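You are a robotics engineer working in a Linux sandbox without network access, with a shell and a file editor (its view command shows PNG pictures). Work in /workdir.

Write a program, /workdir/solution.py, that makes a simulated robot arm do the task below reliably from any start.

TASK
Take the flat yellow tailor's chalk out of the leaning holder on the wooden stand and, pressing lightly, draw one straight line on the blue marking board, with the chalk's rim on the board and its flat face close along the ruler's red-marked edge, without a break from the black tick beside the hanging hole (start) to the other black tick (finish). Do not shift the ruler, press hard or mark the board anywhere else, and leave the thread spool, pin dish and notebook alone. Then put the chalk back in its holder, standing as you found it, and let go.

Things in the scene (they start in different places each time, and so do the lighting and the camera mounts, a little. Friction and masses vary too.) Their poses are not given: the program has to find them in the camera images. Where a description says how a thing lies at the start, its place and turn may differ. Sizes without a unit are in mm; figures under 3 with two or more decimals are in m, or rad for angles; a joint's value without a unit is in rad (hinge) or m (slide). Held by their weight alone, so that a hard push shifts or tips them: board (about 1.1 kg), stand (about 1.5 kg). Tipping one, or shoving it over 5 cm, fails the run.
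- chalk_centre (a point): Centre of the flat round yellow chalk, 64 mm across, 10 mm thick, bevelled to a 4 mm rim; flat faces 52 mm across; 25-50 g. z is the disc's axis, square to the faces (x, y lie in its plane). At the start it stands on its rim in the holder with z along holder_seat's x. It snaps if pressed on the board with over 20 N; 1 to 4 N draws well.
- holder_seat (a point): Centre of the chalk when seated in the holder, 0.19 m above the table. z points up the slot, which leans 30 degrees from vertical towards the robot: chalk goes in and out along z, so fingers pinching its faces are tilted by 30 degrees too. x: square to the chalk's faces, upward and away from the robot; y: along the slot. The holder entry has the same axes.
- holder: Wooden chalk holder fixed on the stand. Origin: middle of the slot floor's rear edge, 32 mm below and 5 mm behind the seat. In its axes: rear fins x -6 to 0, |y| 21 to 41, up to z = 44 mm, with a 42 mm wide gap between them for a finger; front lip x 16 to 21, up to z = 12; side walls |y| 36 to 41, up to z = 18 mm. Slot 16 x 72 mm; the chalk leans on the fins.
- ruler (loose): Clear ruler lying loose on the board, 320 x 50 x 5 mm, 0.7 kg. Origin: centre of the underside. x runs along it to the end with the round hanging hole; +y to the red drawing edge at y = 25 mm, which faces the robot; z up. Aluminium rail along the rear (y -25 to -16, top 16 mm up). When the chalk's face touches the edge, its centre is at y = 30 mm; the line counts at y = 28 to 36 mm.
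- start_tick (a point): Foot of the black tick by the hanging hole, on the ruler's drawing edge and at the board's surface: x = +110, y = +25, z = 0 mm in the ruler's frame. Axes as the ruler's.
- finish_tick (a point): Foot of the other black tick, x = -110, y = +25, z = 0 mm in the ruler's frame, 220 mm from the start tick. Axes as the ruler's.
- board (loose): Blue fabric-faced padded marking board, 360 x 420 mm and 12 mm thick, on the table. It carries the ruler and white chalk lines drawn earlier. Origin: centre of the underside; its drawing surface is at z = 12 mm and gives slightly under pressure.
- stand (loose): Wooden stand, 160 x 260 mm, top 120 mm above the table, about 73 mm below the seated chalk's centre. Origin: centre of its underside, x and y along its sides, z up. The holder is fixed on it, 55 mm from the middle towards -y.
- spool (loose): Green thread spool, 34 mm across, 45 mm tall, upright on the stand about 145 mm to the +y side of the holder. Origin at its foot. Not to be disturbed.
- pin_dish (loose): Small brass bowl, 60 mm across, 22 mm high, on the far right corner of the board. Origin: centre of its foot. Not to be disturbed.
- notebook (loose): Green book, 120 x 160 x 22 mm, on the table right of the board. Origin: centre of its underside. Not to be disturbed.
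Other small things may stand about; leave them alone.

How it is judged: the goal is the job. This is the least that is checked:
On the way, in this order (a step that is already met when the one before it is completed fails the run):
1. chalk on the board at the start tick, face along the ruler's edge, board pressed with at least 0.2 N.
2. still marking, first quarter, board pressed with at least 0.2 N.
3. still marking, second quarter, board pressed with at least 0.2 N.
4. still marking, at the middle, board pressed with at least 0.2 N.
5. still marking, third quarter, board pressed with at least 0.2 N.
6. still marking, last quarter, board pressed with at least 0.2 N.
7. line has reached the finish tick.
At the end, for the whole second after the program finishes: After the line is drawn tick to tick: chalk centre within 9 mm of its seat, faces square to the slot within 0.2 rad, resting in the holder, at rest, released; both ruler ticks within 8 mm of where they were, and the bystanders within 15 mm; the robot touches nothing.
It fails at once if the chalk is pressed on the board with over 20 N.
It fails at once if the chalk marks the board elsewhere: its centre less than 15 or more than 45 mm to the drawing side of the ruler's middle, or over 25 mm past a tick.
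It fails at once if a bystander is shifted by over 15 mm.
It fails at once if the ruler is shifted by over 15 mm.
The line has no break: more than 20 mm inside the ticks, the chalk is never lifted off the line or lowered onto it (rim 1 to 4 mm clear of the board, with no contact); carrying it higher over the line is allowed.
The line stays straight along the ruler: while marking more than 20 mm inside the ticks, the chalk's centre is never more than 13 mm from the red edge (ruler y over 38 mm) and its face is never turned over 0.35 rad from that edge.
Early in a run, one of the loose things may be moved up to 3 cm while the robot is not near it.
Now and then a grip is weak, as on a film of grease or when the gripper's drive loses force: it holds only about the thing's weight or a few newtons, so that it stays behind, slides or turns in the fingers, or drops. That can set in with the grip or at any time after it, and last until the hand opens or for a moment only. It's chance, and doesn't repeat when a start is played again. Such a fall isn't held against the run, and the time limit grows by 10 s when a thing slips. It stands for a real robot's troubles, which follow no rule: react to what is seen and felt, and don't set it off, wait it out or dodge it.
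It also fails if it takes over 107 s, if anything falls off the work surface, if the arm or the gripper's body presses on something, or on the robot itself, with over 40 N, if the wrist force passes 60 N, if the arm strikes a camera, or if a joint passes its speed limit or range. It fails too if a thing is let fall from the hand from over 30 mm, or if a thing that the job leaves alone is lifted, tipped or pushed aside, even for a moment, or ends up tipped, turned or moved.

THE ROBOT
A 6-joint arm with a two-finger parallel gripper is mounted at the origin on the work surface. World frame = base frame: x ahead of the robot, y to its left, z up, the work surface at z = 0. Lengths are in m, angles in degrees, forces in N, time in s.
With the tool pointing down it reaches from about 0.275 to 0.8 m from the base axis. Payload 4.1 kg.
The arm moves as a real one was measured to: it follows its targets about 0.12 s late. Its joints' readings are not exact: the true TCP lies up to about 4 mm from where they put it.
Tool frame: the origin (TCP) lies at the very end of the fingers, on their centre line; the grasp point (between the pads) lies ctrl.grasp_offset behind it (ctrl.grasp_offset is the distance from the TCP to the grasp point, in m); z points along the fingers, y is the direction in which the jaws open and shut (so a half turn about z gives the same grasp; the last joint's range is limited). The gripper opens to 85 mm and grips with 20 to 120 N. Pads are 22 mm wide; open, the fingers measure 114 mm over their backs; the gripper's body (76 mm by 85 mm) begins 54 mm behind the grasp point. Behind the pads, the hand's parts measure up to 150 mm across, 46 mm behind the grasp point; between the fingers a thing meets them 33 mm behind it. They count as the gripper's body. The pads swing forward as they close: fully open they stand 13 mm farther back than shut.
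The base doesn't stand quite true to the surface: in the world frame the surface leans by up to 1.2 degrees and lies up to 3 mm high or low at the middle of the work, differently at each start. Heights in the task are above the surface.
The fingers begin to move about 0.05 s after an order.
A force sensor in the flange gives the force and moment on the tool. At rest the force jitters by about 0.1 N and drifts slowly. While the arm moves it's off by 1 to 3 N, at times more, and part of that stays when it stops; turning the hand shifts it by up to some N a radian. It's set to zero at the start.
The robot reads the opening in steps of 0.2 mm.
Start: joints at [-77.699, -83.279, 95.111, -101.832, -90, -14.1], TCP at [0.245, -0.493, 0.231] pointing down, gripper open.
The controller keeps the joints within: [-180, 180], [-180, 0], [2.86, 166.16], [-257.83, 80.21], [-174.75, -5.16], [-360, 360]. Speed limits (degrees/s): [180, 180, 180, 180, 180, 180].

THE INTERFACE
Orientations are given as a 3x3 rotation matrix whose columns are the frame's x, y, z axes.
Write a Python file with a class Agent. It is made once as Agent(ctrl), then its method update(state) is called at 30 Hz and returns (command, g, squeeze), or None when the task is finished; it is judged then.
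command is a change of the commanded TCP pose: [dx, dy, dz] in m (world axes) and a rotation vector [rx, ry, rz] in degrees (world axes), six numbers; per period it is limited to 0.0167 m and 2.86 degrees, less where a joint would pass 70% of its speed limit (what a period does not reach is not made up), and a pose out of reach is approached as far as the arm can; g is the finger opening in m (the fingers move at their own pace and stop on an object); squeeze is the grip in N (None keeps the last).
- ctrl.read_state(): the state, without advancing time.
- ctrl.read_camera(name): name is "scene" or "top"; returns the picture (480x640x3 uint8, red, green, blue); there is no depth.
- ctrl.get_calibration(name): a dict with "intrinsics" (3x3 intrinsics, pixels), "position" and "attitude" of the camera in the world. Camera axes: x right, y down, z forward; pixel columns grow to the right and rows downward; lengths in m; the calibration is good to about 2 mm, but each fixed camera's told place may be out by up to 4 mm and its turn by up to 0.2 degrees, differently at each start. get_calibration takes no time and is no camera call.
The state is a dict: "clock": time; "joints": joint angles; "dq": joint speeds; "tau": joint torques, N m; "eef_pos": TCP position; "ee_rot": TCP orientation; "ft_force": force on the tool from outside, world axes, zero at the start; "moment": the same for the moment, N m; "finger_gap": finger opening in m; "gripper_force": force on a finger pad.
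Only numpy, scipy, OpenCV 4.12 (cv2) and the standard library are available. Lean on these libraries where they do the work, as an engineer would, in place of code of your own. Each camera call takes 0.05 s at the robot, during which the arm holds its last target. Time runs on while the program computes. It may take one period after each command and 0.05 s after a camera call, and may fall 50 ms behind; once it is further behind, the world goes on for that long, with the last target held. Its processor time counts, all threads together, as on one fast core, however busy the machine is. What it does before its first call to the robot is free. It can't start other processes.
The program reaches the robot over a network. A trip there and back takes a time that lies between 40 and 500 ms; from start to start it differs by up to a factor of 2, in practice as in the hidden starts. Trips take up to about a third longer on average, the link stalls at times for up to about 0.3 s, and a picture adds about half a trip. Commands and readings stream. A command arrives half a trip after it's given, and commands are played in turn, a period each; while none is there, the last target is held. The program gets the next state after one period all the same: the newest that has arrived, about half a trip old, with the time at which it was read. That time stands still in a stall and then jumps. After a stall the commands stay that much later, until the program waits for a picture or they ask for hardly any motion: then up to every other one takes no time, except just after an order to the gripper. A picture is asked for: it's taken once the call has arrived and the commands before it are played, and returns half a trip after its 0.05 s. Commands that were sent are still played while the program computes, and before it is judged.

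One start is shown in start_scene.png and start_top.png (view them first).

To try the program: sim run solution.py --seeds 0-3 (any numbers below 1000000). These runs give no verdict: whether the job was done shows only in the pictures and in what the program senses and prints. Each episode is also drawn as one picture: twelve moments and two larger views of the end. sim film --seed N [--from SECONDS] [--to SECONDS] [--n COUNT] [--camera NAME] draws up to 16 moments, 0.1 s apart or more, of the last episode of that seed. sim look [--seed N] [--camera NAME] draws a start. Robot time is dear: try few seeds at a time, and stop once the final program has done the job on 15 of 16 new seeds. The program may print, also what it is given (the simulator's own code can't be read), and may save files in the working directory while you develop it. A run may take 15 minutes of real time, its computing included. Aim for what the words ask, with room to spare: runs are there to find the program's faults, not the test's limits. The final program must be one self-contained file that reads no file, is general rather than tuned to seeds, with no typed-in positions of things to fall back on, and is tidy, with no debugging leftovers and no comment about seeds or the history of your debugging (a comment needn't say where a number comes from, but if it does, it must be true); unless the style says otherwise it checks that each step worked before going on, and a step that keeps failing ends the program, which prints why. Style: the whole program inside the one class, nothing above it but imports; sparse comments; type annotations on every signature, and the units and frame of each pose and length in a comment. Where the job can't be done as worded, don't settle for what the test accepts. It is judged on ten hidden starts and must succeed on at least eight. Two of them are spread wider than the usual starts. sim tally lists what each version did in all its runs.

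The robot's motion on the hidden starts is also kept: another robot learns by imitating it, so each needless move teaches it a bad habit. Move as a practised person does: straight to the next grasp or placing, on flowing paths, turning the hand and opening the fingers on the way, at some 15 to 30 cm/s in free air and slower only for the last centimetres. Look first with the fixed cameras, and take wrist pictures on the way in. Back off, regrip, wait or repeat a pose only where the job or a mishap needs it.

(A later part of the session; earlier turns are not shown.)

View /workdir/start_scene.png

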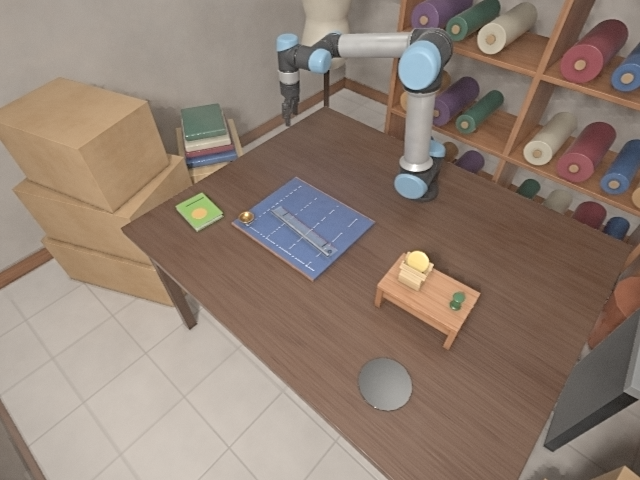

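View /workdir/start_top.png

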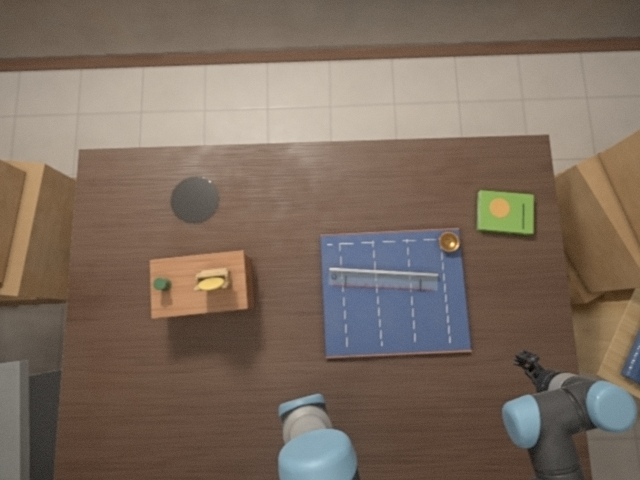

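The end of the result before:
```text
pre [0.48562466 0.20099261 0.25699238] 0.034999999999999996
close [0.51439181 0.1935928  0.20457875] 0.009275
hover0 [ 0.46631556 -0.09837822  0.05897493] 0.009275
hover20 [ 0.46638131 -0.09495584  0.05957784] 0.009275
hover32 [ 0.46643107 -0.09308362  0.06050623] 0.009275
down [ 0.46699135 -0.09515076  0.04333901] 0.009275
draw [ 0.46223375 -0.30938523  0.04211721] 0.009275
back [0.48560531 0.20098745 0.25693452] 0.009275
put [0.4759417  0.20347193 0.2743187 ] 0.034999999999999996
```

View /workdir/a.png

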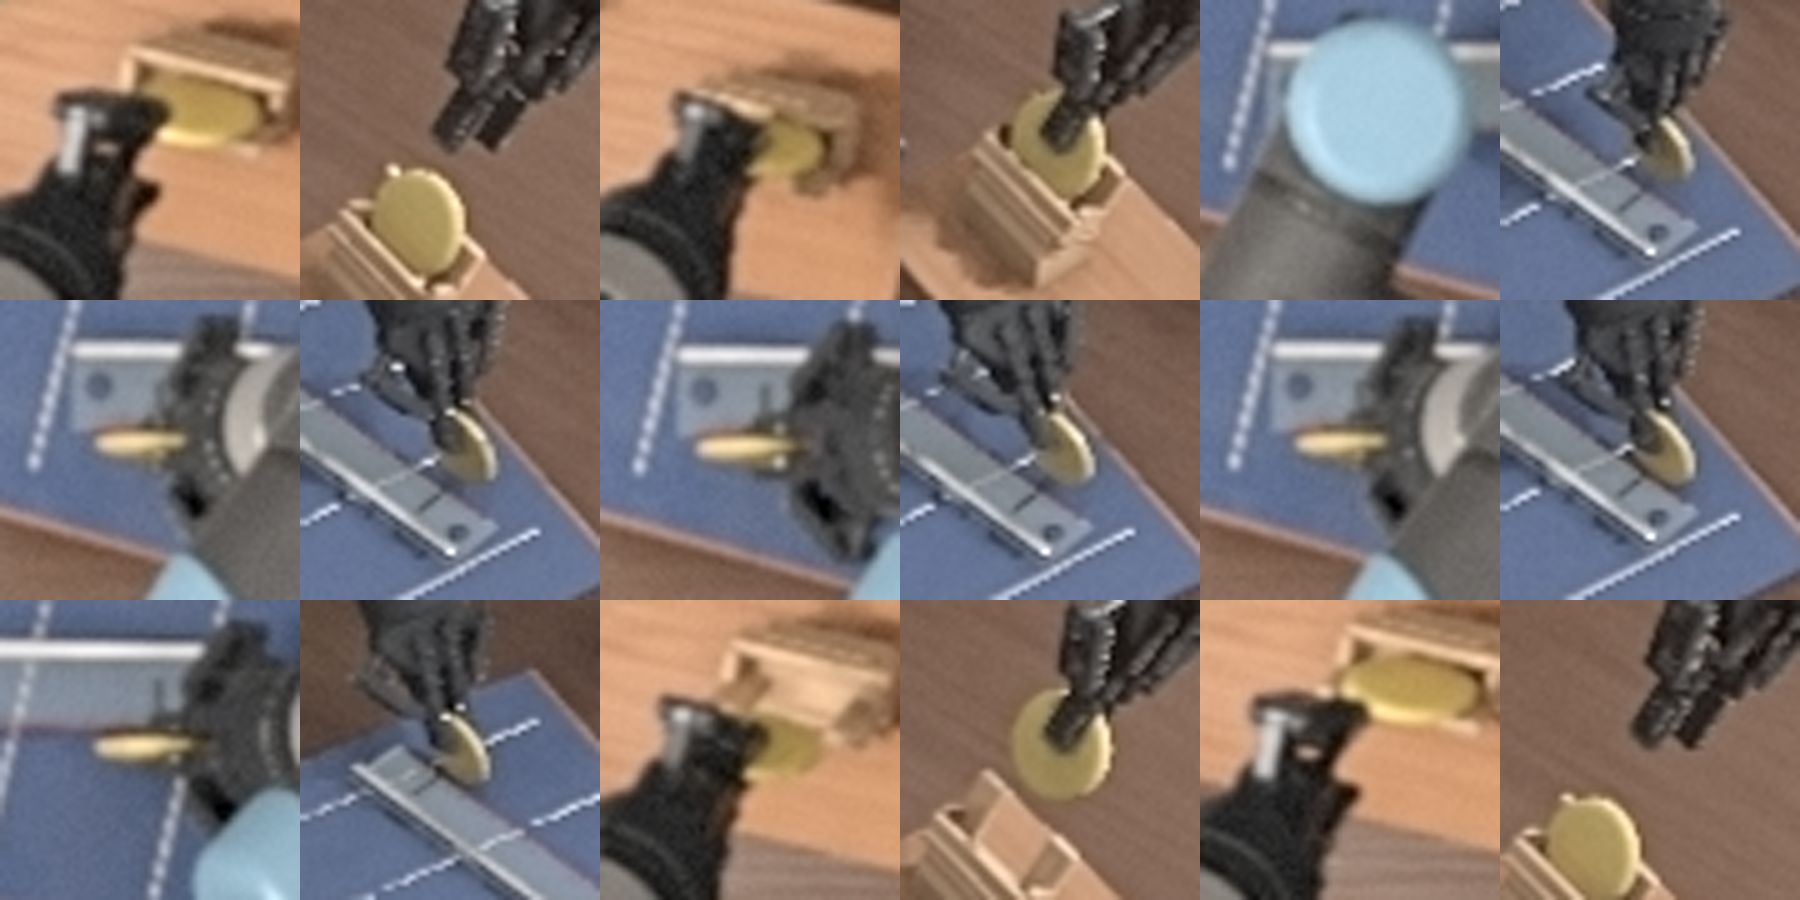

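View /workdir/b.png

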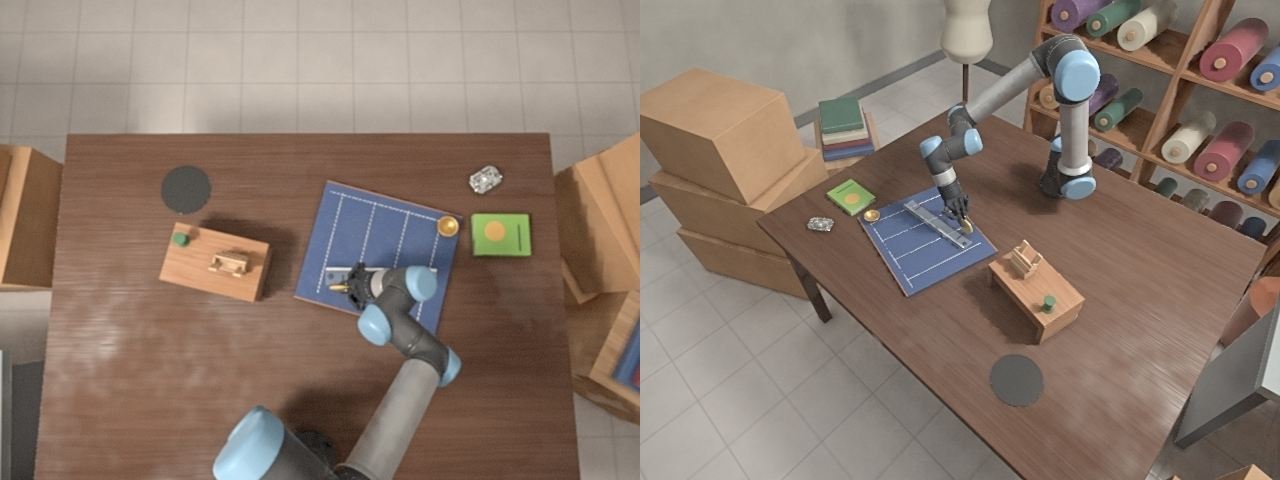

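```bash
cd /workdir; cat > solution.py <<'E'
import itertools
from collections import deque
from collections.abc import Callable, Generator, Sequence
from typing import Any

import cv2
import numpy as np
from scipy.interpolate import BPoly
from scipy.optimize import least_squares
from scipy.spatial.transform import Rotation


class Agent:
    """Takes the chalk from its holder, rules a line with it and puts it back.

    Lengths are in m, angles in rad, forces in N, all in the world frame unless a comment says otherwise.
    A planar pose is (x, y, yaw) in the world frame. Rotations are 3x3 matrices of world-frame axes.
    """

    Camera = tuple[np.ndarray, np.ndarray, np.ndarray]  # intrinsics (px), position (m, world), attitude
    Images = dict[str, np.ndarray]
    Leg = tuple[np.ndarray, np.ndarray, float]  # TCP position (m, world), TCP rotation, speed (m/s)
    Steps = Generator[None, None, Any]  # yields once per control period

    class Failure(Exception):
        """The job can't go on."""

    class Mishap(Exception):
        """The chalk is not where it should be; the job can go on after a new look."""

    DT = 1 / 30  # s
    CAMERAS = ("top", "scene")
    UP = np.array([0.0, 0.0, 1.0])

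    RADIUS, THICKNESS = 0.032, 0.010  # m, chalk
    LEAN = np.radians(30)  # slot from vertical
    SEAT = np.array([-0.0117, -0.055, 0.193])  # m, stand frame
    STAND_TOP = np.array([0.08, 0.13, 0.12])  # m, stand frame, a corner of the top
    BOARD_Z, RULER_Z = 0.012, 0.017  # m above the table, upper faces
    TICK_X, RED_Y, LINE_Y = 0.110, 0.024, 0.0325  # m, ruler frame: ticks, red stripe, chalk centre when drawing
    HOLE_X = 0.145  # m, ruler frame

    FREE_SPEED, NEAR_SPEED, DRAW_SPEED = 0.28, 0.09, 0.045  # m/s
    TURN_SPEED = 0.9  # rad/s
    OPEN = 0.036  # m between the pads around the chalk's faces
    SQUEEZE = 60.0  # N
    BITE = 0.007  # m along the slot, fingertips past the chalk's centre
    PLAY = 0.0025  # m along holder x, held chalk clear of the fins
    CLEAR = 0.065  # m up the slot, where the hand stops to look
    HOVER = 0.028  # m, rim above the board where the hand stops to look
    PULL = np.radians(30)  # the hand leans towards the finish, so both cameras see the chalk
    PRESS = 2.5  # N on the board
    LEVER = 0.28  # m along tool z, from the moment's reference point to the chalk
    BOARD_GIVE, ARM_GIVE = 0.00009, 0.00006  # m/N along world z
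    TRIES = 4

    def __init__(self, ctrl: Any) -> None:
        self.ctrl = ctrl
        calibrations = {name: ctrl.get_calibration(name) for name in self.CAMERAS}
        self.told = {n: (c["intrinsics"], c["position"], c["attitude"]) for n, c in calibrations.items()}
        self.cams = dict(self.told)
        self.state = ctrl.read_state()
        self.wrenches: deque[np.ndarray] = deque(maxlen=8)
        self.pos, self.rot = self.state["eef_pos"].copy(), self.state["ee_rot"].copy()  # commanded TCP, m, world
        self.sent = self.pos, self.rot
        self.step = np.zeros(3)  # m, world, the last commanded move
        self.gap = 0.085  # m, commanded opening
        self.held = 0.0  # m, width of what the fingers hold
        self.drawn = False
        self.table = np.zeros(3)  # surface height (m) at the middle of the work, slopes along world x and y
        self.middle = np.zeros(2)  # m, world xy
        self.stand, self.ruler = np.zeros(3), np.zeros(3)  # planar poses, as the cameras see them
        self.slot_bias = 0.0  # m along holder x, seat as felt less seat as seen
        self.job = self._job()

    def update(self, state: dict[str, Any]) -> tuple[np.ndarray, float, float] | None:
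        self.state = state
        self.wrenches.append(np.r_[state["ft_force"], state["moment"]])
        try:
            if state["finger_gap"] < self.held - 0.005:
                self.held = 0.0
                self.job.throw(self.Mishap("the chalk slipped out of the fingers"))
            else:
                next(self.job)
        except StopIteration:
            return None
        except self.Failure as reason:
            print(f"Stopped: {reason}")
            return None
        self.step = self.pos - self.sent[0]
        turn = Rotation.from_matrix(self.rot @ self.sent[1].T).as_rotvec(degrees=True)
        self.sent = self.pos.copy(), self.rot
        return np.r_[self.step, turn], self.gap, self.SQUEEZE

    # The job

    def _job(self) -> Steps:
        self._survey(self._look())
        for _ in range(self.TRIES):
            try:
                yield from self._pick()
                if not self.drawn:
                    yield from self._draw()
                yield from self._put_back()
                print("Done: line drawn, chalk back in its holder.")
                return
            except self.Mishap as mishap:
                raise self.Failure(str(mishap))

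    def _pick(self) -> Steps:
        self.gap = self.OPEN
        grasp, rot = self._grasp_pose()
        up = -rot[:, 2]
        halfway = (self.pos + grasp + 0.1 * up) / 2
        halfway[:2] *= max(1.0, 0.5 / np.linalg.norm(halfway[:2]))
        yield from self._move(self._curve([self.pos, halfway, grasp + 0.13 * up, grasp + self.CLEAR * up], self.rot, rot))
        self._survey((yield from self._stop_and_look()))
        grasp, rot = self._grasp_pose()
        up = -rot[:, 2]
        aside = np.linalg.norm(np.cross(grasp - self.pos, up))
        legs = [(grasp + 0.055 * up, rot, self.NEAR_SPEED)] if aside > 0.004 else []
        yield from self._move(legs + [(grasp, rot, self.NEAR_SPEED)])
        yield from self._pinch()
        self.slot_bias += (self.pos - grasp) @ -rot[:, 1] + 0.002

    def _pinch(self) -> Steps:
        """Closes on the chalk's faces; the first touch tells where they are, and the hand centres on them."""
        across = -self.rot[:, 1]
        yield from self._wait(0.2)
        start, rest = self.pos, None
        shift, touch_gap, touched = 0.0, 0.0, 0
        for tick in range(120):
            gap, pad = self.state["finger_gap"], self.state["gripper_force"]
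            self.gap = max(self.gap - 0.02 * self.DT, 0.0)
            if rest is None and (gap < self.OPEN - 0.002 or pad > 0.05):
                rest = self._wrench(4)
            if touched or pad > 0.05:
                touched, touch_gap = touched + 1, touch_gap or gap
            if touched >= 2:
                play = (touch_gap - self.THICKNESS) / 2
                if touched <= 4 and self._side_force(rest) @ across > 0.7:
                    shift = play + self.PLAY
                elif touched == 2:
                    shift = self.PLAY - play
            self.pos = self.pos + across * np.clip(shift - (self.pos - start) @ across, -0.001, 0.001)
            yield
            if pad > 0.25 * self.SQUEEZE and touched > 12 or gap < 0.004:
                break
        if abs(self.state["finger_gap"] - self.THICKNESS) > 0.002:
            raise self.Mishap("the fingers did not close on the chalk's faces")
        self.gap, self.held = 0.0, self.THICKNESS

    def _draw(self) -> Steps:
        out = self.pos - 0.05 * self.rot[:, 2]
        start, axes = self._line()
        rot = self._draw_rotation(axes)
        hover = start + self.HOVER * self.UP + self.BITE * rot[:, 2]
        arc = [out, out - 0.05 * self.rot[:, 2], np.r_[hover[:2], out[2]], hover]
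        yield from self._move([(out, self.rot, 0.12)] + self._curve(arc, self.rot, rot))
        images = yield from self._stop_and_look()
        self._follow_ruler(images)
        reach = self._see_chalk(images, self.pos - self.BITE * rot[:, 2], rot[:, 1], -rot[:, 2]) - self.pos
        start, axes = self._line()
        landing = start - reach
        yield from self._move([(landing + 0.008 * self.UP, self._draw_rotation(axes), 0.06)], 9)
        rest = yield from self._touch_board(landing, axes)
        yield from self._stroke(axes, rest)
        self.drawn = True

    def _touch_board(self, landing: np.ndarray, axes: np.ndarray) -> Steps:
        """Lowers the chalk until it marks; landing is the expected TCP position (m, world). Returns the free wrench."""
        rest = self._wrench(1)
        while self._pressure(rest, axes, 0.0) < 0.6:
            height = self.state["eef_pos"][2] - landing[2]
            if height < -0.012:
                raise self.Mishap("the chalk did not meet the board")
            # The target leads the arm only as far as the contact can take up, however late the readings come.
            lead = np.clip(0.4 * (height - 0.001), 0.0005, 0.003)
            floor = self.state["eef_pos"][2] - lead
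            self.pos = self.pos - self.UP * np.clip(self.pos[2] - floor, 0.0, lead / 10)
            yield
            if self._pressure(rest, axes, 0.0) < 0.3:
                rest = rest + 0.08 * (self._wrench(1) - rest)
        return rest

    def _stroke(self, axes: np.ndarray, rest: np.ndarray) -> Steps:
        """Draws to the finish while a Kalman filter learns the surface's height and slope from the pressure."""
        ahead = -axes[:, 0] * [1, 1, 0] / np.linalg.norm(axes[:2, 0])
        away = np.cross(ahead, self.UP)
        origin, length = self.pos * [1, 1, 0], 2 * self.TICK_X + 0.002
        surface = np.array([self.state["eef_pos"][2], -axes[2, 0]])  # TCP height at first touch (m), slope
        spread = np.diag([0.0003, 0.008]) ** 2
        sent = seen = speed = side = 0.0  # m along the line, m/s, m away from the ruler
        clock = self.state["clock"]
        while seen < length - 0.001:
            if self.state["clock"] > clock:
                clock = self.state["clock"]
                moved = (self.state["eef_pos"] - origin) @ ahead - seen
                seen += moved
                press = self._pressure(rest, axes, min(max(seen, 0.0) / 0.001, 1.0))
                advance = np.array([[1.0, moved], [0.0, 1.0]])
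                surface = advance @ surface
                spread = advance @ spread @ advance.T + np.diag([0.000012**2, 0.01**2 * abs(moved)])
                gain = spread[0] / (spread[0, 0] + 0.0001**2)
                surface += gain * (self.state["eef_pos"][2] + press * self.BOARD_GIVE - surface[0])
                surface[1] = np.clip(surface[1], -0.03, 0.03)
                spread -= np.outer(gain, spread[0])
                if seen > 0.003 and self._side_force(rest) @ away > 0.6:
                    side = min(max(side, (self.state["eef_pos"] - origin) @ away + 0.0008), 0.004)
            limit = min(self.DRAW_SPEED, 0.012 + 1.2 * max(seen, 0.0), np.sqrt(0.2 * (length - sent)))
            speed = min(speed + 0.04 * self.DT, limit)
            sent = min(sent + speed * self.DT, length)
            height = surface[0] + surface[1] * (sent - seen) - self.PRESS * (self.BOARD_GIVE + self.ARM_GIVE)
            self.pos = origin + sent * ahead + side * away + height * self.UP
            yield

    def _put_back(self) -> Steps:
        grasp, rot = self._grasp_pose()
        up, across = -rot[:, 2], -rot[:, 1]
        above = grasp - 0.002 * across + self.CLEAR * up
        lifted = self.pos + 0.02 * self.UP
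        arc = [lifted, np.r_[lifted[:2], above[2]], above + 0.07 * up, above]
        yield from self._move([(lifted, self.rot, 0.12)] + self._curve(arc, self.rot, rot))
        images = yield from self._stop_and_look()
        before = self._seat()[0]
        self._follow_stand(images)
        guess = before + self.CLEAR * up + self.PLAY * across
        pixel = self._fit_chalk("scene", images["scene"], guess, across, up)
        reach = self._unproject(self.cams["scene"], pixel, guess, across) - self.pos
        seat, axes = self._seat()
        yield from self._insert(seat + self.PLAY * axes[:, 0] - reach, self._grasp_pose()[1], axes[:, 2])
        self.gap, self.held = self.OPEN, 0.0
        yield from self._wait(0.3)
        yield from self._move([(self.pos + self.CLEAR * up, self.rot, 0.15)])
        if not self._is_seated((yield from self._stop_and_look())):
            raise self.Mishap("the chalk is not seated in its holder")

    def _insert(self, seated: np.ndarray, rot: np.ndarray, up: np.ndarray) -> Steps:
        """Slides the chalk down the slot onto its floor; seated is the expected TCP position (m, world)."""
        rest = self._wrench(4)
        aside = np.linalg.norm(np.cross(seated - self.pos, up))
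        legs = [(seated + 0.055 * up, rot, self.NEAR_SPEED)] if aside > 0.004 else []
        yield from self._move(legs + [(seated + 0.02 * up, rot, self.NEAR_SPEED), (seated + 0.003 * up, rot, 0.04)], 9)
        while (self._wrench(2) - rest)[:3] @ up < 2.0 and (self.state["eef_pos"] - seated) @ up > -0.003:
            lead = (self.state["eef_pos"] - self.pos) @ up
            self.pos = self.pos - up * np.clip(0.0012 - lead, 0.0, 0.00015)
            yield

    # Poses of the things

    def _height(self, xy: np.ndarray) -> np.ndarray:
        """World z (m) of the table under xy (m, world)."""
        return self.table[0] + (xy[..., :2] - self.middle) @ self.table[1:]

    def _axes(self, yaw: float) -> np.ndarray:
        """Axes of a thing that stands on the table."""
        return Rotation.from_rotvec([self.table[2], -self.table[1], 0]).as_matrix() @ Rotation.from_euler("z", yaw).as_matrix()

    def _place(self, poses: np.ndarray, points: np.ndarray) -> np.ndarray:
        """World positions (m) of points (m, own frame, z above the table) of a thing at each of the planar poses."""
        x, y, yaw = np.moveaxis(poses, -1, 0)[..., None]
        px, py, pz = points.T
        foot = np.stack([x + np.cos(yaw) * px - np.sin(yaw) * py, y + np.sin(yaw) * px + np.cos(yaw) * py], -1)
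        return np.concatenate([foot - pz[:, None] * self.table[1:], (self._height(foot) + pz)[..., None]], -1)

    def _seat(self) -> tuple[np.ndarray, np.ndarray]:
        """Position (m, world) and axes of the holder's seat."""
        lean = Rotation.from_euler("y", -self.LEAN).as_matrix()
        return self._place(self.stand, self.SEAT[None])[0], self._axes(self.stand[2]) @ lean

    def _grasp_pose(self) -> tuple[np.ndarray, np.ndarray]:
        """TCP position (m, world) and rotation, set so that the rear finger meets the chalk first."""
        seat, axes = self._seat()
        offset = [self.slot_bias + self.PLAY + 0.002, 0, -self.BITE]  # m, holder axes
        return seat + axes @ offset, np.c_[-axes[:, 1], -axes[:, 0], -axes[:, 2]]

    def _line(self) -> tuple[np.ndarray, np.ndarray]:
        """The chalk's centre (m, world) at the start of the line, and the ruler's axes."""
        start = np.array([[self.TICK_X + 0.001, self.LINE_Y, self.BOARD_Z + self.RADIUS]])
        return self._place(self.ruler, start)[0], self._axes(self.ruler[2])

    def _draw_rotation(self, axes: np.ndarray) -> np.ndarray:
        return axes @ Rotation.from_euler("y", np.pi - self.PULL).as_matrix()

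    # Motion and touch

    def _move(self, legs: Sequence[Leg], blend: int = 15) -> Steps:
        """Runs through the legs from rest to rest, rounding corners and speed over blend periods."""
        base = Rotation.from_matrix(self.rot)
        knots = np.array([np.r_[self.pos, 0, 0, 0]] + [
            np.r_[pos, (Rotation.from_matrix(rot) * base.inv()).as_rotvec()] for pos, rot, _ in legs])
        change = np.diff(knots, axis=0)
        spans = np.maximum(np.linalg.norm(change[:, :3], axis=1) / [leg[2] for leg in legs],
                           np.linalg.norm(change[:, 3:], axis=1) / self.TURN_SPEED)
        times = np.r_[0, np.cumsum(spans + 1e-6)] / self.DT
        ticks = np.arange(2 - blend, times[-1] + blend)
        window = np.hanning(blend + 2)[1:-1]
        path = np.stack([np.convolve(np.interp(ticks, times, k), window / window.sum(), "valid") for k in knots.T], 1)
        for point in path:
            self.pos, self.rot = point[:3], (Rotation.from_rotvec(point[3:]) * base).as_matrix()
            yield

    def _curve(self, controls: Sequence[np.ndarray], first: np.ndarray, last: np.ndarray) -> list[Leg]:
        """Legs along a Bezier curve (control points in m, world), turning from first to last on the way."""
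        points = BPoly(np.array(controls)[:, None], [0, 1])(np.linspace(0, 1, 30))
        travelled = np.cumsum(np.linalg.norm(np.diff(points, axis=0), axis=1)) + 1e-9
        share = travelled / travelled[-1]
        turn = Rotation.from_matrix(last @ first.T).as_rotvec()
        rots = Rotation.from_rotvec(np.outer(share**2 * (3 - 2 * share), turn)).as_matrix() @ first
        speeds = np.minimum(self.FREE_SPEED, 0.12 + 3 * np.minimum(travelled, travelled[-1] - travelled))
        return list(zip(points[1:], rots, speeds))

    def _wait(self, seconds: float) -> Steps:
        for _ in range(round(seconds / self.DT)):
            yield

    def _wrench(self, count: int) -> np.ndarray:
        """Force (N) and moment (N m), world axes, averaged over the newest readings."""
        return np.mean(list(self.wrenches)[-count:], axis=0)

    def _side_force(self, rest: np.ndarray) -> np.ndarray:
        """Force (N, world) across the fingertips, taken from the moment, which is far steadier than the force."""
        return np.cross((self._wrench(1) - rest)[3:], self.rot[:, 2]) / self.LEVER

    def _pressure(self, rest: np.ndarray, axes: np.ndarray, sliding: float) -> float:
        """Force (N) of the chalk on the board, from the moment; sliding (0 to 1) allows for the rim's drag."""
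        lever = self.LEVER * np.sin(self.PULL) + 0.3 * sliding * (self.LEVER * np.cos(self.PULL) + self.RADIUS)
        return float((rest - self._wrench(1))[3:] @ axes[:, 1] / lever)

    # Seeing

    def _look(self) -> Images:
        images = {name: self.ctrl.read_camera(name).astype(np.float32) for name in self.CAMERAS}
        self.state = self.ctrl.read_state()
        self.wrenches.append(np.r_[self.state["ft_force"], self.state["moment"]])
        return images

    def _stop_and_look(self) -> Steps:
        yield from self._wait(0.07)
        images = self._look()
        if np.linalg.norm(self.state["eef_pos"] - self.pos) > 0.002:
            self.pos, self.rot = self.sent = self.state["eef_pos"].copy(), self.state["ee_rot"].copy()
        if self.state["finger_gap"] < self.held - 0.005:
            raise self.Mishap("the chalk slipped out of the fingers")
        return images

    def _survey(self, images: Images) -> None:
        """Finds stand and ruler, then adjusts them, the table's plane and both cameras to agree with the pictures."""
        self.cams, self.table = dict(self.told), np.zeros(3)
        chalk = self._rough_chalk(images)
        stand = self._fit_stand(images["top"], np.r_[chalk[:2] - self.SEAT[:2], 0.0], (7, 5, 16))
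        seat = self._place(stand, self.SEAT[None])[0]
        self.stand = stand
        axes = self._seat()[1]
        ruler = self._fit_ruler("top", images["top"], self._rough_ruler(images["top"]), 5)
        ticks = np.array([[x, self.RED_Y, self.RULER_Z] for x in (-self.TICK_X, self.TICK_X)])
        corners = self.STAND_TOP * [[1, 1, 1], [-1, -1, 1]]
        seen = np.vstack([
            self._project(self.cams["top"], np.vstack([self._place(ruler, ticks), self._place(stand, corners)])),
            self._project(self.cams["scene"], self._place(self._fit_ruler("scene", images["scene"], ruler, 8), ticks)),
            self._fit_chalk("scene", images["scene"], seat, axes[:, 0], -axes[:, 2])])
        self.middle = (stand[:2] + ruler[:2]) / 2
        # Expected errors: each camera's place (m) and turn, the table's plane, the stand's and the ruler's pose.
        scale = np.r_[([0.0025] * 3 + [0.002] * 3) * 2, 0.002, 0.011, 0.011, [0.1] * 6]

        def misfit(unknowns: np.ndarray) -> np.ndarray:
            top, scene, self.table, stand_fix, ruler_fix = np.split(unknowns * scale, [6, 12, 15, 18])
            self.stand, self.ruler = stand + stand_fix, ruler + ruler_fix
            for name, fix in zip(self.CAMERAS, (top, scene)):
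                k, pos, rot = self.told[name]
                self.cams[name] = k, pos + fix[:3], cv2.Rodrigues(fix[3:])[0] @ rot
            on_ruler = self._place(self.ruler, ticks)
            on_stand = self._place(self.stand, np.vstack([corners, self.SEAT]))
            model = np.vstack([self._project(self.cams["top"], np.vstack([on_ruler, on_stand[:2]])),
                               self._project(self.cams["scene"], np.vstack([on_ruler, on_stand[2:]]))])
            return np.r_[(model - seen).ravel() / 0.25, unknowns]

        misfit(least_squares(misfit, np.zeros(len(scale)), method="lm", max_nfev=70).x)

    def _follow_ruler(self, images: Images) -> None:
        pose = self._fit_ruler("scene", images["scene"], self.ruler, 13)
        if np.abs((pose - self.ruler) * [1, 1, self.TICK_X]).max() > 0.003:
            self.ruler = pose

    def _follow_stand(self, images: Images) -> None:
        pose = self._fit_stand(images["top"], self.stand, (8, 8, 4))
        if np.abs((pose - self.stand) * [1, 1, 0.05]).max() > 0.002:
            self.stand = pose

    def _is_seated(self, images: Images) -> bool:
        seat, axes = self._seat()
        pixel = self._fit_chalk("scene", images["scene"], seat, axes[:, 0], -axes[:, 2])
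        return bool(np.linalg.norm(self._unproject(self.cams["scene"], pixel, seat, axes[:, 0]) - seat) < 0.007)

    def _see_chalk(self, images: Images, guess: np.ndarray, axis: np.ndarray, hidden: np.ndarray) -> np.ndarray:
        """The chalk's centre (m, world) from both cameras."""
        pixels = [self._fit_chalk(name, images[name], guess, axis, hidden) for name in self.CAMERAS]
        return self._triangulate(pixels)

    def _triangulate(self, pixels: Sequence[np.ndarray]) -> np.ndarray:
        views = [k @ np.c_[rot.T, -rot.T @ pos] for k, pos, rot in (self.cams[name] for name in self.CAMERAS)]
        point = cv2.triangulatePoints(*views, *(np.reshape(p, (2, 1)) for p in pixels))[:, 0]
        return point[:3] / point[3]

    def _rough_chalk(self, images: Images) -> np.ndarray:
        """The spot (m, world) at seat height that both cameras see as yellow."""
        grid = np.stack(np.meshgrid(np.arange(0.15, 0.9, 0.004), np.arange(-0.3, 0.7, 0.004), self.SEAT[2:]), -1)[:, :, 0]
        views = [self._yellowness(self._sample(images[n], self._project(self.cams[n], grid))) for n in self.CAMERAS]
        _, peak, _, (col, row) = cv2.minMaxLoc(cv2.blur(np.minimum(*views), (5, 9)))
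        if peak < 0.02:
            raise self.Failure("no chalk is seen in the holder")
        return grid[row, col]

    def _fit_chalk(self, name: str, image: np.ndarray, guess: np.ndarray, axis: np.ndarray, hidden: np.ndarray) -> np.ndarray:
        """Pixel of the chalk's centre near guess (m, world); the rim towards the direction hidden is left out."""
        cam = self.cams[name]
        angles = np.linspace(0, 2 * np.pi, 72, endpoint=False)
        ring = np.c_[np.cos(angles), np.sin(angles)] @ np.linalg.svd(axis[None])[2][1:]
        bevel = ((self.RADIUS, 0.002), (0.026, self.THICKNESS / 2))  # m, radius and half thickness
        body = np.vstack([r * ring + side * h * axis for r, h in bevel for side in (-1, 1)])
        pixels = self._project(cam, guess + body)
        hull = cv2.convexHull(pixels.astype(np.float32), returnPoints=False)[:, 0]
        hull = np.append(hull, hull[0])
        arc = np.r_[0, np.cumsum(np.linalg.norm(np.diff(pixels[hull], axis=0), axis=1))]
        outline = np.stack([np.interp(np.linspace(0, arc[-1], 60, endpoint=False), arc, c) for c in body[hull].T], 1)
        pixels = self._project(cam, guess + outline)
        tangents = np.roll(pixels, -1, 0) - np.roll(pixels, 1, 0)
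        normals = tangents[:, ::-1] * [1, -1] / np.linalg.norm(tangents, axis=1)[:, None]
        shown = outline @ hidden < 0.016
        pixels, normals = pixels[shown], normals[shown]

        def score(shifts: np.ndarray) -> np.ndarray:
            inner, edge_in, edge_out, outer = (
                self._sample(image, pixels + shifts[:, None] + d * normals) for d in (-2, -0.7, 0.7, 2))
            colour = np.tanh((self._yellowness(inner) - self._yellowness(outer)) / 0.08)
            return (colour + 0.5 * np.tanh((edge_in - edge_out).mean(2) / 40)).mean(1)

        shift, match = self._search(score, (0, 0), (1, 1), (10, 10), 5)
        if match < 0.3:
            raise self.Mishap(f"the {name} camera does not show the chalk where it should be")
        return self._project(cam, guess) + shift

    def _fit_stand(self, image: np.ndarray, guess: np.ndarray, counts: Sequence[int]) -> np.ndarray:
        """The stand's planar pose from the edges of its top in the top camera."""
        outward = np.repeat([[-1, 0, 0], [1, 0, 0], [0, -1, 0], [0, 1, 0]], 12, axis=0)
        along = np.cross(self.UP, outward) * np.tile(np.linspace(-0.9, 0.9, 12), 4)[:, None]
        edge = (outward + along + self.UP) * self.STAND_TOP
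        wood = image @ np.float32([1.0, 0.0, -0.5])

        def score(poses: np.ndarray) -> np.ndarray:
            inner, outer = (self._sample(wood, self._project(self.cams["top"], self._place(poses, edge + d * outward)))
                            for d in (-0.003, 0.003))
            return np.tanh((inner - outer) / 40).mean(1)

        pose, match = self._search(score, guess, (0.004, 0.004, 0.035), counts, 6)
        if match < 0.3:
            raise self.Failure("the stand is not seen")
        return pose

    def _rough_ruler(self, image: np.ndarray) -> np.ndarray:
        """Planar pose of the pale strip on the blue board in the top camera, its +y towards the robot."""
        red, green, blue = cv2.split(image)
        blueness = (blue - red) / (red + green + blue + 1)
        mask = cv2.morphologyEx((blueness > 0.05).astype(np.uint8), cv2.MORPH_CLOSE, np.ones((7, 7)))
        outlines = cv2.findContours(mask, cv2.RETR_EXTERNAL, cv2.CHAIN_APPROX_SIMPLE)[0]
        if not outlines:
            raise self.Failure("the board is not seen")
        board = cv2.fillConvexPoly(np.zeros_like(mask), cv2.convexHull(max(outlines, key=cv2.contourArea)), 1)
        board = cv2.erode(board, np.ones((5, 5))) > 0
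        pale = board & (blueness < 0.7 * np.median(blueness[board])) & (blueness > -0.03)
        pale = cv2.morphologyEx(pale.astype(np.uint8), cv2.MORPH_OPEN, np.ones((7, 7)))
        count, labels, stats, _ = cv2.connectedComponentsWithStats(pale)
        if count < 2:
            raise self.Failure("the ruler is not seen")
        pixels = np.argwhere(labels == 1 + stats[1:, cv2.CC_STAT_AREA].argmax())[:, ::-1].astype(float)
        points = self._unproject(self.cams["top"], pixels, self.RULER_Z * self.UP, self.UP)[:, :2]
        centre, along = points.mean(0), np.linalg.eigh(np.cov(points.T))[1][:, 1]
        along = along * np.sign(along[1] * centre[0] - along[0] * centre[1])
        return np.r_[centre, np.arctan2(along[1], along[0])]

    def _fit_ruler(self, name: str, image: np.ndarray, guess: np.ndarray, count: int) -> np.ndarray:
        """The ruler's planar pose in one camera: across from the red edge, along from the ticks and the hole."""
        red, grey = image @ np.float32([1.0, -1.0, 0.0]), image @ np.float32([0.3, 0.59, 0.11])
        pose = guess

        def shifted(moves: np.ndarray) -> np.ndarray:  # moves: x, y (m, ruler frame) and yaw
            return np.c_[self._place(pose, moves * [1, 1, 0])[:, :2], pose[2] + moves[:, 2]]

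        def read(plane: np.ndarray, moves: np.ndarray, xs: np.ndarray, ys: np.ndarray) -> np.ndarray:
            points = np.stack(np.meshgrid(xs, ys, [self.RULER_Z]), -1).reshape(-1, 3)
            pixels = self._project(self.cams[name], self._place(shifted(moves), points))
            return self._sample(plane, pixels).reshape(len(moves), len(ys), len(xs))

        def edge_score(moves: np.ndarray) -> np.ndarray:
            xs = np.linspace(-0.14, 0.14, 70)
            v = read(red, moves, xs, self.RED_Y + np.array([-0.009, -0.002, 0.002, 0.009]))
            w = read(grey, moves, xs, self.RED_Y + np.array([-0.0025, 0.0025]))
            return (np.tanh((v[:, 1] + v[:, 2] - v[:, 0] - v[:, 3]) / 40) + 0.4 * np.tanh((w[:, 0] - w[:, 1]) / 30)).mean(1)

        def mark_score(moves: np.ndarray) -> np.ndarray:
            xs = np.add.outer([-self.TICK_X, self.TICK_X], [-0.005, 0, 0.005]).ravel()
            v = read(grey, moves, xs, np.linspace(0, 0.018, 8)).mean(1).reshape(-1, 2, 3)
            hole = read(grey, moves, self.HOLE_X + np.array([-0.011, -0.005, 0.005, 0.011]), np.linspace(-0.003, 0.003, 3))
            ticks = np.tanh((np.minimum(v[..., 0], v[..., 2]) - v[..., 1]) / 25).sum(1)
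            return (ticks + np.tanh(hole.mean(1) @ [[1, 0], [-1, 0], [0, -1], [0, 1]] / 25).mean(1)) / 3

        move, edge = self._search(edge_score, (0, 0, 0), (0, 0.003, 0.02), (0, count, 5), 6)
        pose = shifted(move[None])[0]
        move, marks = self._search(mark_score, (0, 0, 0), (0.001, 0, 0), (40, 0, 0), 3)
        if edge < 0.15 or marks < 0.15:
            raise self.Failure(f"the {name} camera does not show the ruler's red edge and ticks")
        return shifted(move[None])[0]

    @staticmethod
    def _search(score: Callable[[np.ndarray], np.ndarray], guess: Sequence[float], steps: Sequence[float],
                counts: Sequence[int], levels: int) -> tuple[np.ndarray, float]:
        """Maximises score on a grid around guess, then on ever finer grids around the best."""
        best, value = np.array(guess, float), -np.inf
        for level in range(levels):
            spans = [range(-n, n + 1) if level == 0 else range(-min(n, 1), min(n, 1) + 1) for n in counts]
            trials = best + np.array(list(itertools.product(*spans))) * steps / 2**level
            values = score(trials)
            best, value = trials[values.argmax()], float(values.max())
        return best, value

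    @staticmethod
    def _yellowness(image: np.ndarray) -> np.ndarray:
        red, green, blue = cv2.split(image)
        return (green - blue - np.abs(red - green)) / (red + green + blue + 30)

    @staticmethod
    def _sample(image: np.ndarray, pixels: np.ndarray) -> np.ndarray:
        return cv2.remap(image, pixels.astype(np.float32), None, cv2.INTER_LINEAR, borderMode=cv2.BORDER_REPLICATE)

    @staticmethod
    def _project(cam: Camera, points: np.ndarray) -> np.ndarray:
        """Pixels of points (m, world)."""
        k, pos, rot = cam
        scaled = (points - pos) @ (rot @ k.T)
        return scaled[..., :2] / scaled[..., 2:]

    @staticmethod
    def _unproject(cam: Camera, pixels: np.ndarray, point: np.ndarray, normal: np.ndarray) -> np.ndarray:
        """Where the pixels' rays meet the plane through point (m, world) with this normal."""
        k, pos, rot = cam
        rays = np.insert(pixels, 2, 1.0, axis=-1) @ np.linalg.inv(k).T @ rot.T
        return pos + rays * ((point - pos) @ normal / (rays @ normal))[..., None]
E
cat > dev_tail.py <<'E'

import pickle as _pk, time as _t
Base=Agent
class Agent(Base):
    PROBE=False
    def __init__(s,ctrl):
        s.log=[];s.pics=[];s.info={};s.matches=[]
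        super().__init__(ctrl)
        s.id='%06d'%(abs(s.told['top'][1][0]*1e8)%1e6); print('id',s.id)
    def tag(s):
        g=s.job;n='';
        while g is not None and getattr(g,'gi_code',None):
            if g.gi_code.co_name not in('_move','_wait'): n=g.gi_code.co_name
            g=g.gi_yieldfrom
        return n
    def update(s,st):
        try: r=super().update(st)
        except Exception:
            s.dump(); raise
        s.log.append(dict(st,cmd=s.pos.copy(),g=s.gap,tag=s.tag()))
        if r is None: s.dump()
        return r
    def dump(s):
        _pk.dump(dict(log=s.log,pics=s.pics,told=s.told,info=s.info),open('/workdir/runs/%s_%d.pkl'%(s.id,_t.time()%1e6),'wb'))
    def _look(s):
        im=super()._look()
        s.pics.append(dict(im={n:i.astype('u1') for n,i in im.items()},st=s.state,cams=dict(s.cams),table=s.table.copy(),middle=s.middle,ruler=s.ruler,stand=s.stand))
        return im
    def _survey(s,im,*a):
        super()._survey(im,*a); print('survey t=%.1f'%s.state['clock'],'seat',(s._seat()[0]*1e3).round(1),'yaw %.1f'%np.degrees(s.stand[2]),'ruler',(s.ruler*[1e3,1e3,57.3]).round(1),'table',(s.table*1e3).round(1))
    def _pinch(s,*a):
        p=s.pos; n=len(s.log); yield from super()._pinch(*a)
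        M=np.array([l['moment'] for l in s.log[n+10:]]); print('pinch shift %.1f peak %.1f N end %.1f'%((s.pos-p)@-s.rot[:,1]*1e3,np.linalg.norm(M-M[0],axis=1).max()/.28,np.linalg.norm(M[-1]-M[0])/.28))
    def _touch_board(s,landing,axes):
        t=s.state['clock']; r=yield from super()._touch_board(landing,axes)
        s.info['touch']=s.state['eef_pos']; s.info['landing']=landing
        print('touch err %.1f mm, %.1f s'%((s.state['eef_pos'][2]-landing[2])*1e3,s.state['clock']-t)); return r
    def probe(s,axes,key):
        p0=s.pos.copy(); y=axes[:,1]
        yield from s._move([(p0+[0,0,.0012],s.rot,.02)],5); yield from s._wait(.6); rest=s._wrench(5)
        while s._side_force(rest)@y<0.3 and (p0-s.pos)@y<.008:
            s.pos=s.pos-y*np.clip(.0008-(s.state['eef_pos']-s.pos)@y,0,.0001); yield
        d=(p0-s.state['eef_pos'])@y; s.info[key]=s.state['eef_pos']; print(key,'y = %.1f'%(29.2+d*1e3))
        yield from s._move([(p0+[0,0,.0012],s.rot,.02),(p0,s.rot,.004)],5); yield from s._wait(.5)
    def _stroke(s,axes,rest):
        if s.PROBE: yield from s.probe(axes,'p0')
        n=len(s.log); z0=s.state['eef_pos'][2]; yield from super()._stroke(axes,rest)
        L=s.log[n:]; F=np.array([l['ft_force']-rest[:3] for l in L]); M=np.array([l['moment']-rest[3:] for l in L])
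        N=-M@axes[:,1]/.222; Fz=np.convolve(F[:,2],np.ones(5)/5,'valid'); S=np.cross(M,s.rot[:,2])@axes[:,1]/.28
        print('stroke %.1f s  N(M) %.1f..%.1f mean %.1f  Fz %.1f..%.1f mean %.1f side %.1f..%.1f slope %.4f seen %.4f'%(len(L)/30,N[25:].min(),N[25:].max(),N[25:].mean(),Fz[20:].min(),Fz.max(),Fz[25:].mean(),S[25:].min(),S[25:].max(),(s.state['eef_pos'][2]-z0+.0002)/.222,-axes[2,0]))
        if s.PROBE: yield from s.probe(axes,'p1')
    def _insert(s,seated,rot,up):
        r=s._wrench(4); n=len(s.log); x=yield from super()._insert(seated,rot,up)
        M=np.array([l['moment']-r[3:] for l in s.log[n:]])
        print('insert err %.1f side peak %.1f'%((s.state['eef_pos']-seated)@up*1e3,np.linalg.norm(M,axis=1).max()/.28)); return x
E
mkdir -p runs; cat > t5.py <<'E'
import pickle,glob,time,numpy as np
from solution import Agent
class C:
    def __init__(s,d): s.d=d
    def get_calibration(s,n): return s.d[n+'_cal']
    def read_state(s): return dict(eef_pos=np.zeros(3),ee_rot=np.eye(3))
if __name__=='__main__':
  for f in sorted(glob.glob('data/g*')):
    d=pickle.load(open(f,'rb')); a=Agent(C(d)); t=time.process_time()
    a._survey({n:d[n][0].astype('f4') for n in a.CAMERAS})
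    print((a._seat()[0]*1e3).round(1),(a.ruler*[1e3,1e3,57.3]).round(1),(a.table*1e3).round(1),round(time.process_time()-t,2))
E
OMP_NUM_THREADS=1 python3 t5.py
```

```text
[505.7 195.8 198.1] [ 498.8 -210.2   88.9] [ 1.7 -4.5 18.6] 0.18
[457.5 258.8 194.7] [ 636.  -137.3   68. ] [ 0.2 -4.   6.6] 0.13
[377.7 286.3 198.2] [ 572.  -165.8   75.3] [ 1.2 -7.9 15.6] 0.13
[588.7 180.8 195.2] [ 534.3 -221.6   43.7] [ 0.1 -3.6 12.7] 0.14
[490.7 341.3 190.7] [ 637.1 -230.    80.9] [-0.2 10.8 -5. ] 0.13
[475.2 376.6 197.2] [ 585.9 -273.9   44.5] [ 0.3 -8.2 11.2] 0.12
[557.7 351.7 199. ] [ 572.3 -186.1   73.1] [  0.9 -16.1  18.9] 0.13
[519.2 254.4 193.6] [ 528.5 -249.4   69.9] [0.4 5.1 1.4] 0.16
[525.9 211.6 193.8] [ 513.7 -147.1   99.1] [0.1 7.7 4.3] 0.14
[567.3 190.6 193.3] [ 533.4 -160.5   74.6] [ 0.6  7.2 -2.4] 0.13
[499.7 134.7 197.7] [ 613.8 -232.8   95. ] [ 1.5 -8.7 16.4] 0.14
[525.2 160.7 192.7] [ 413.8 -227.8   77.4] [-0.3  3.3 -1.4] 0.14
[593.2 182.1 195.3] [ 529.  -246.2   74.5] [0.4 7.6 9. ] 0.14
[436.  164.  194.7] [ 520.3 -204.2   78.1] [ 0.1 -7.3  7.2] 0.13
[488.2 328.4 192.4] [ 606.9 -104.6   98.4] [-0.2  2.4 -1.1] 0.13
[604.1 176.7 195.2] [ 489.2 -260.2   56.8] [ 0.7 -1.5  8.3] 0.13
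```

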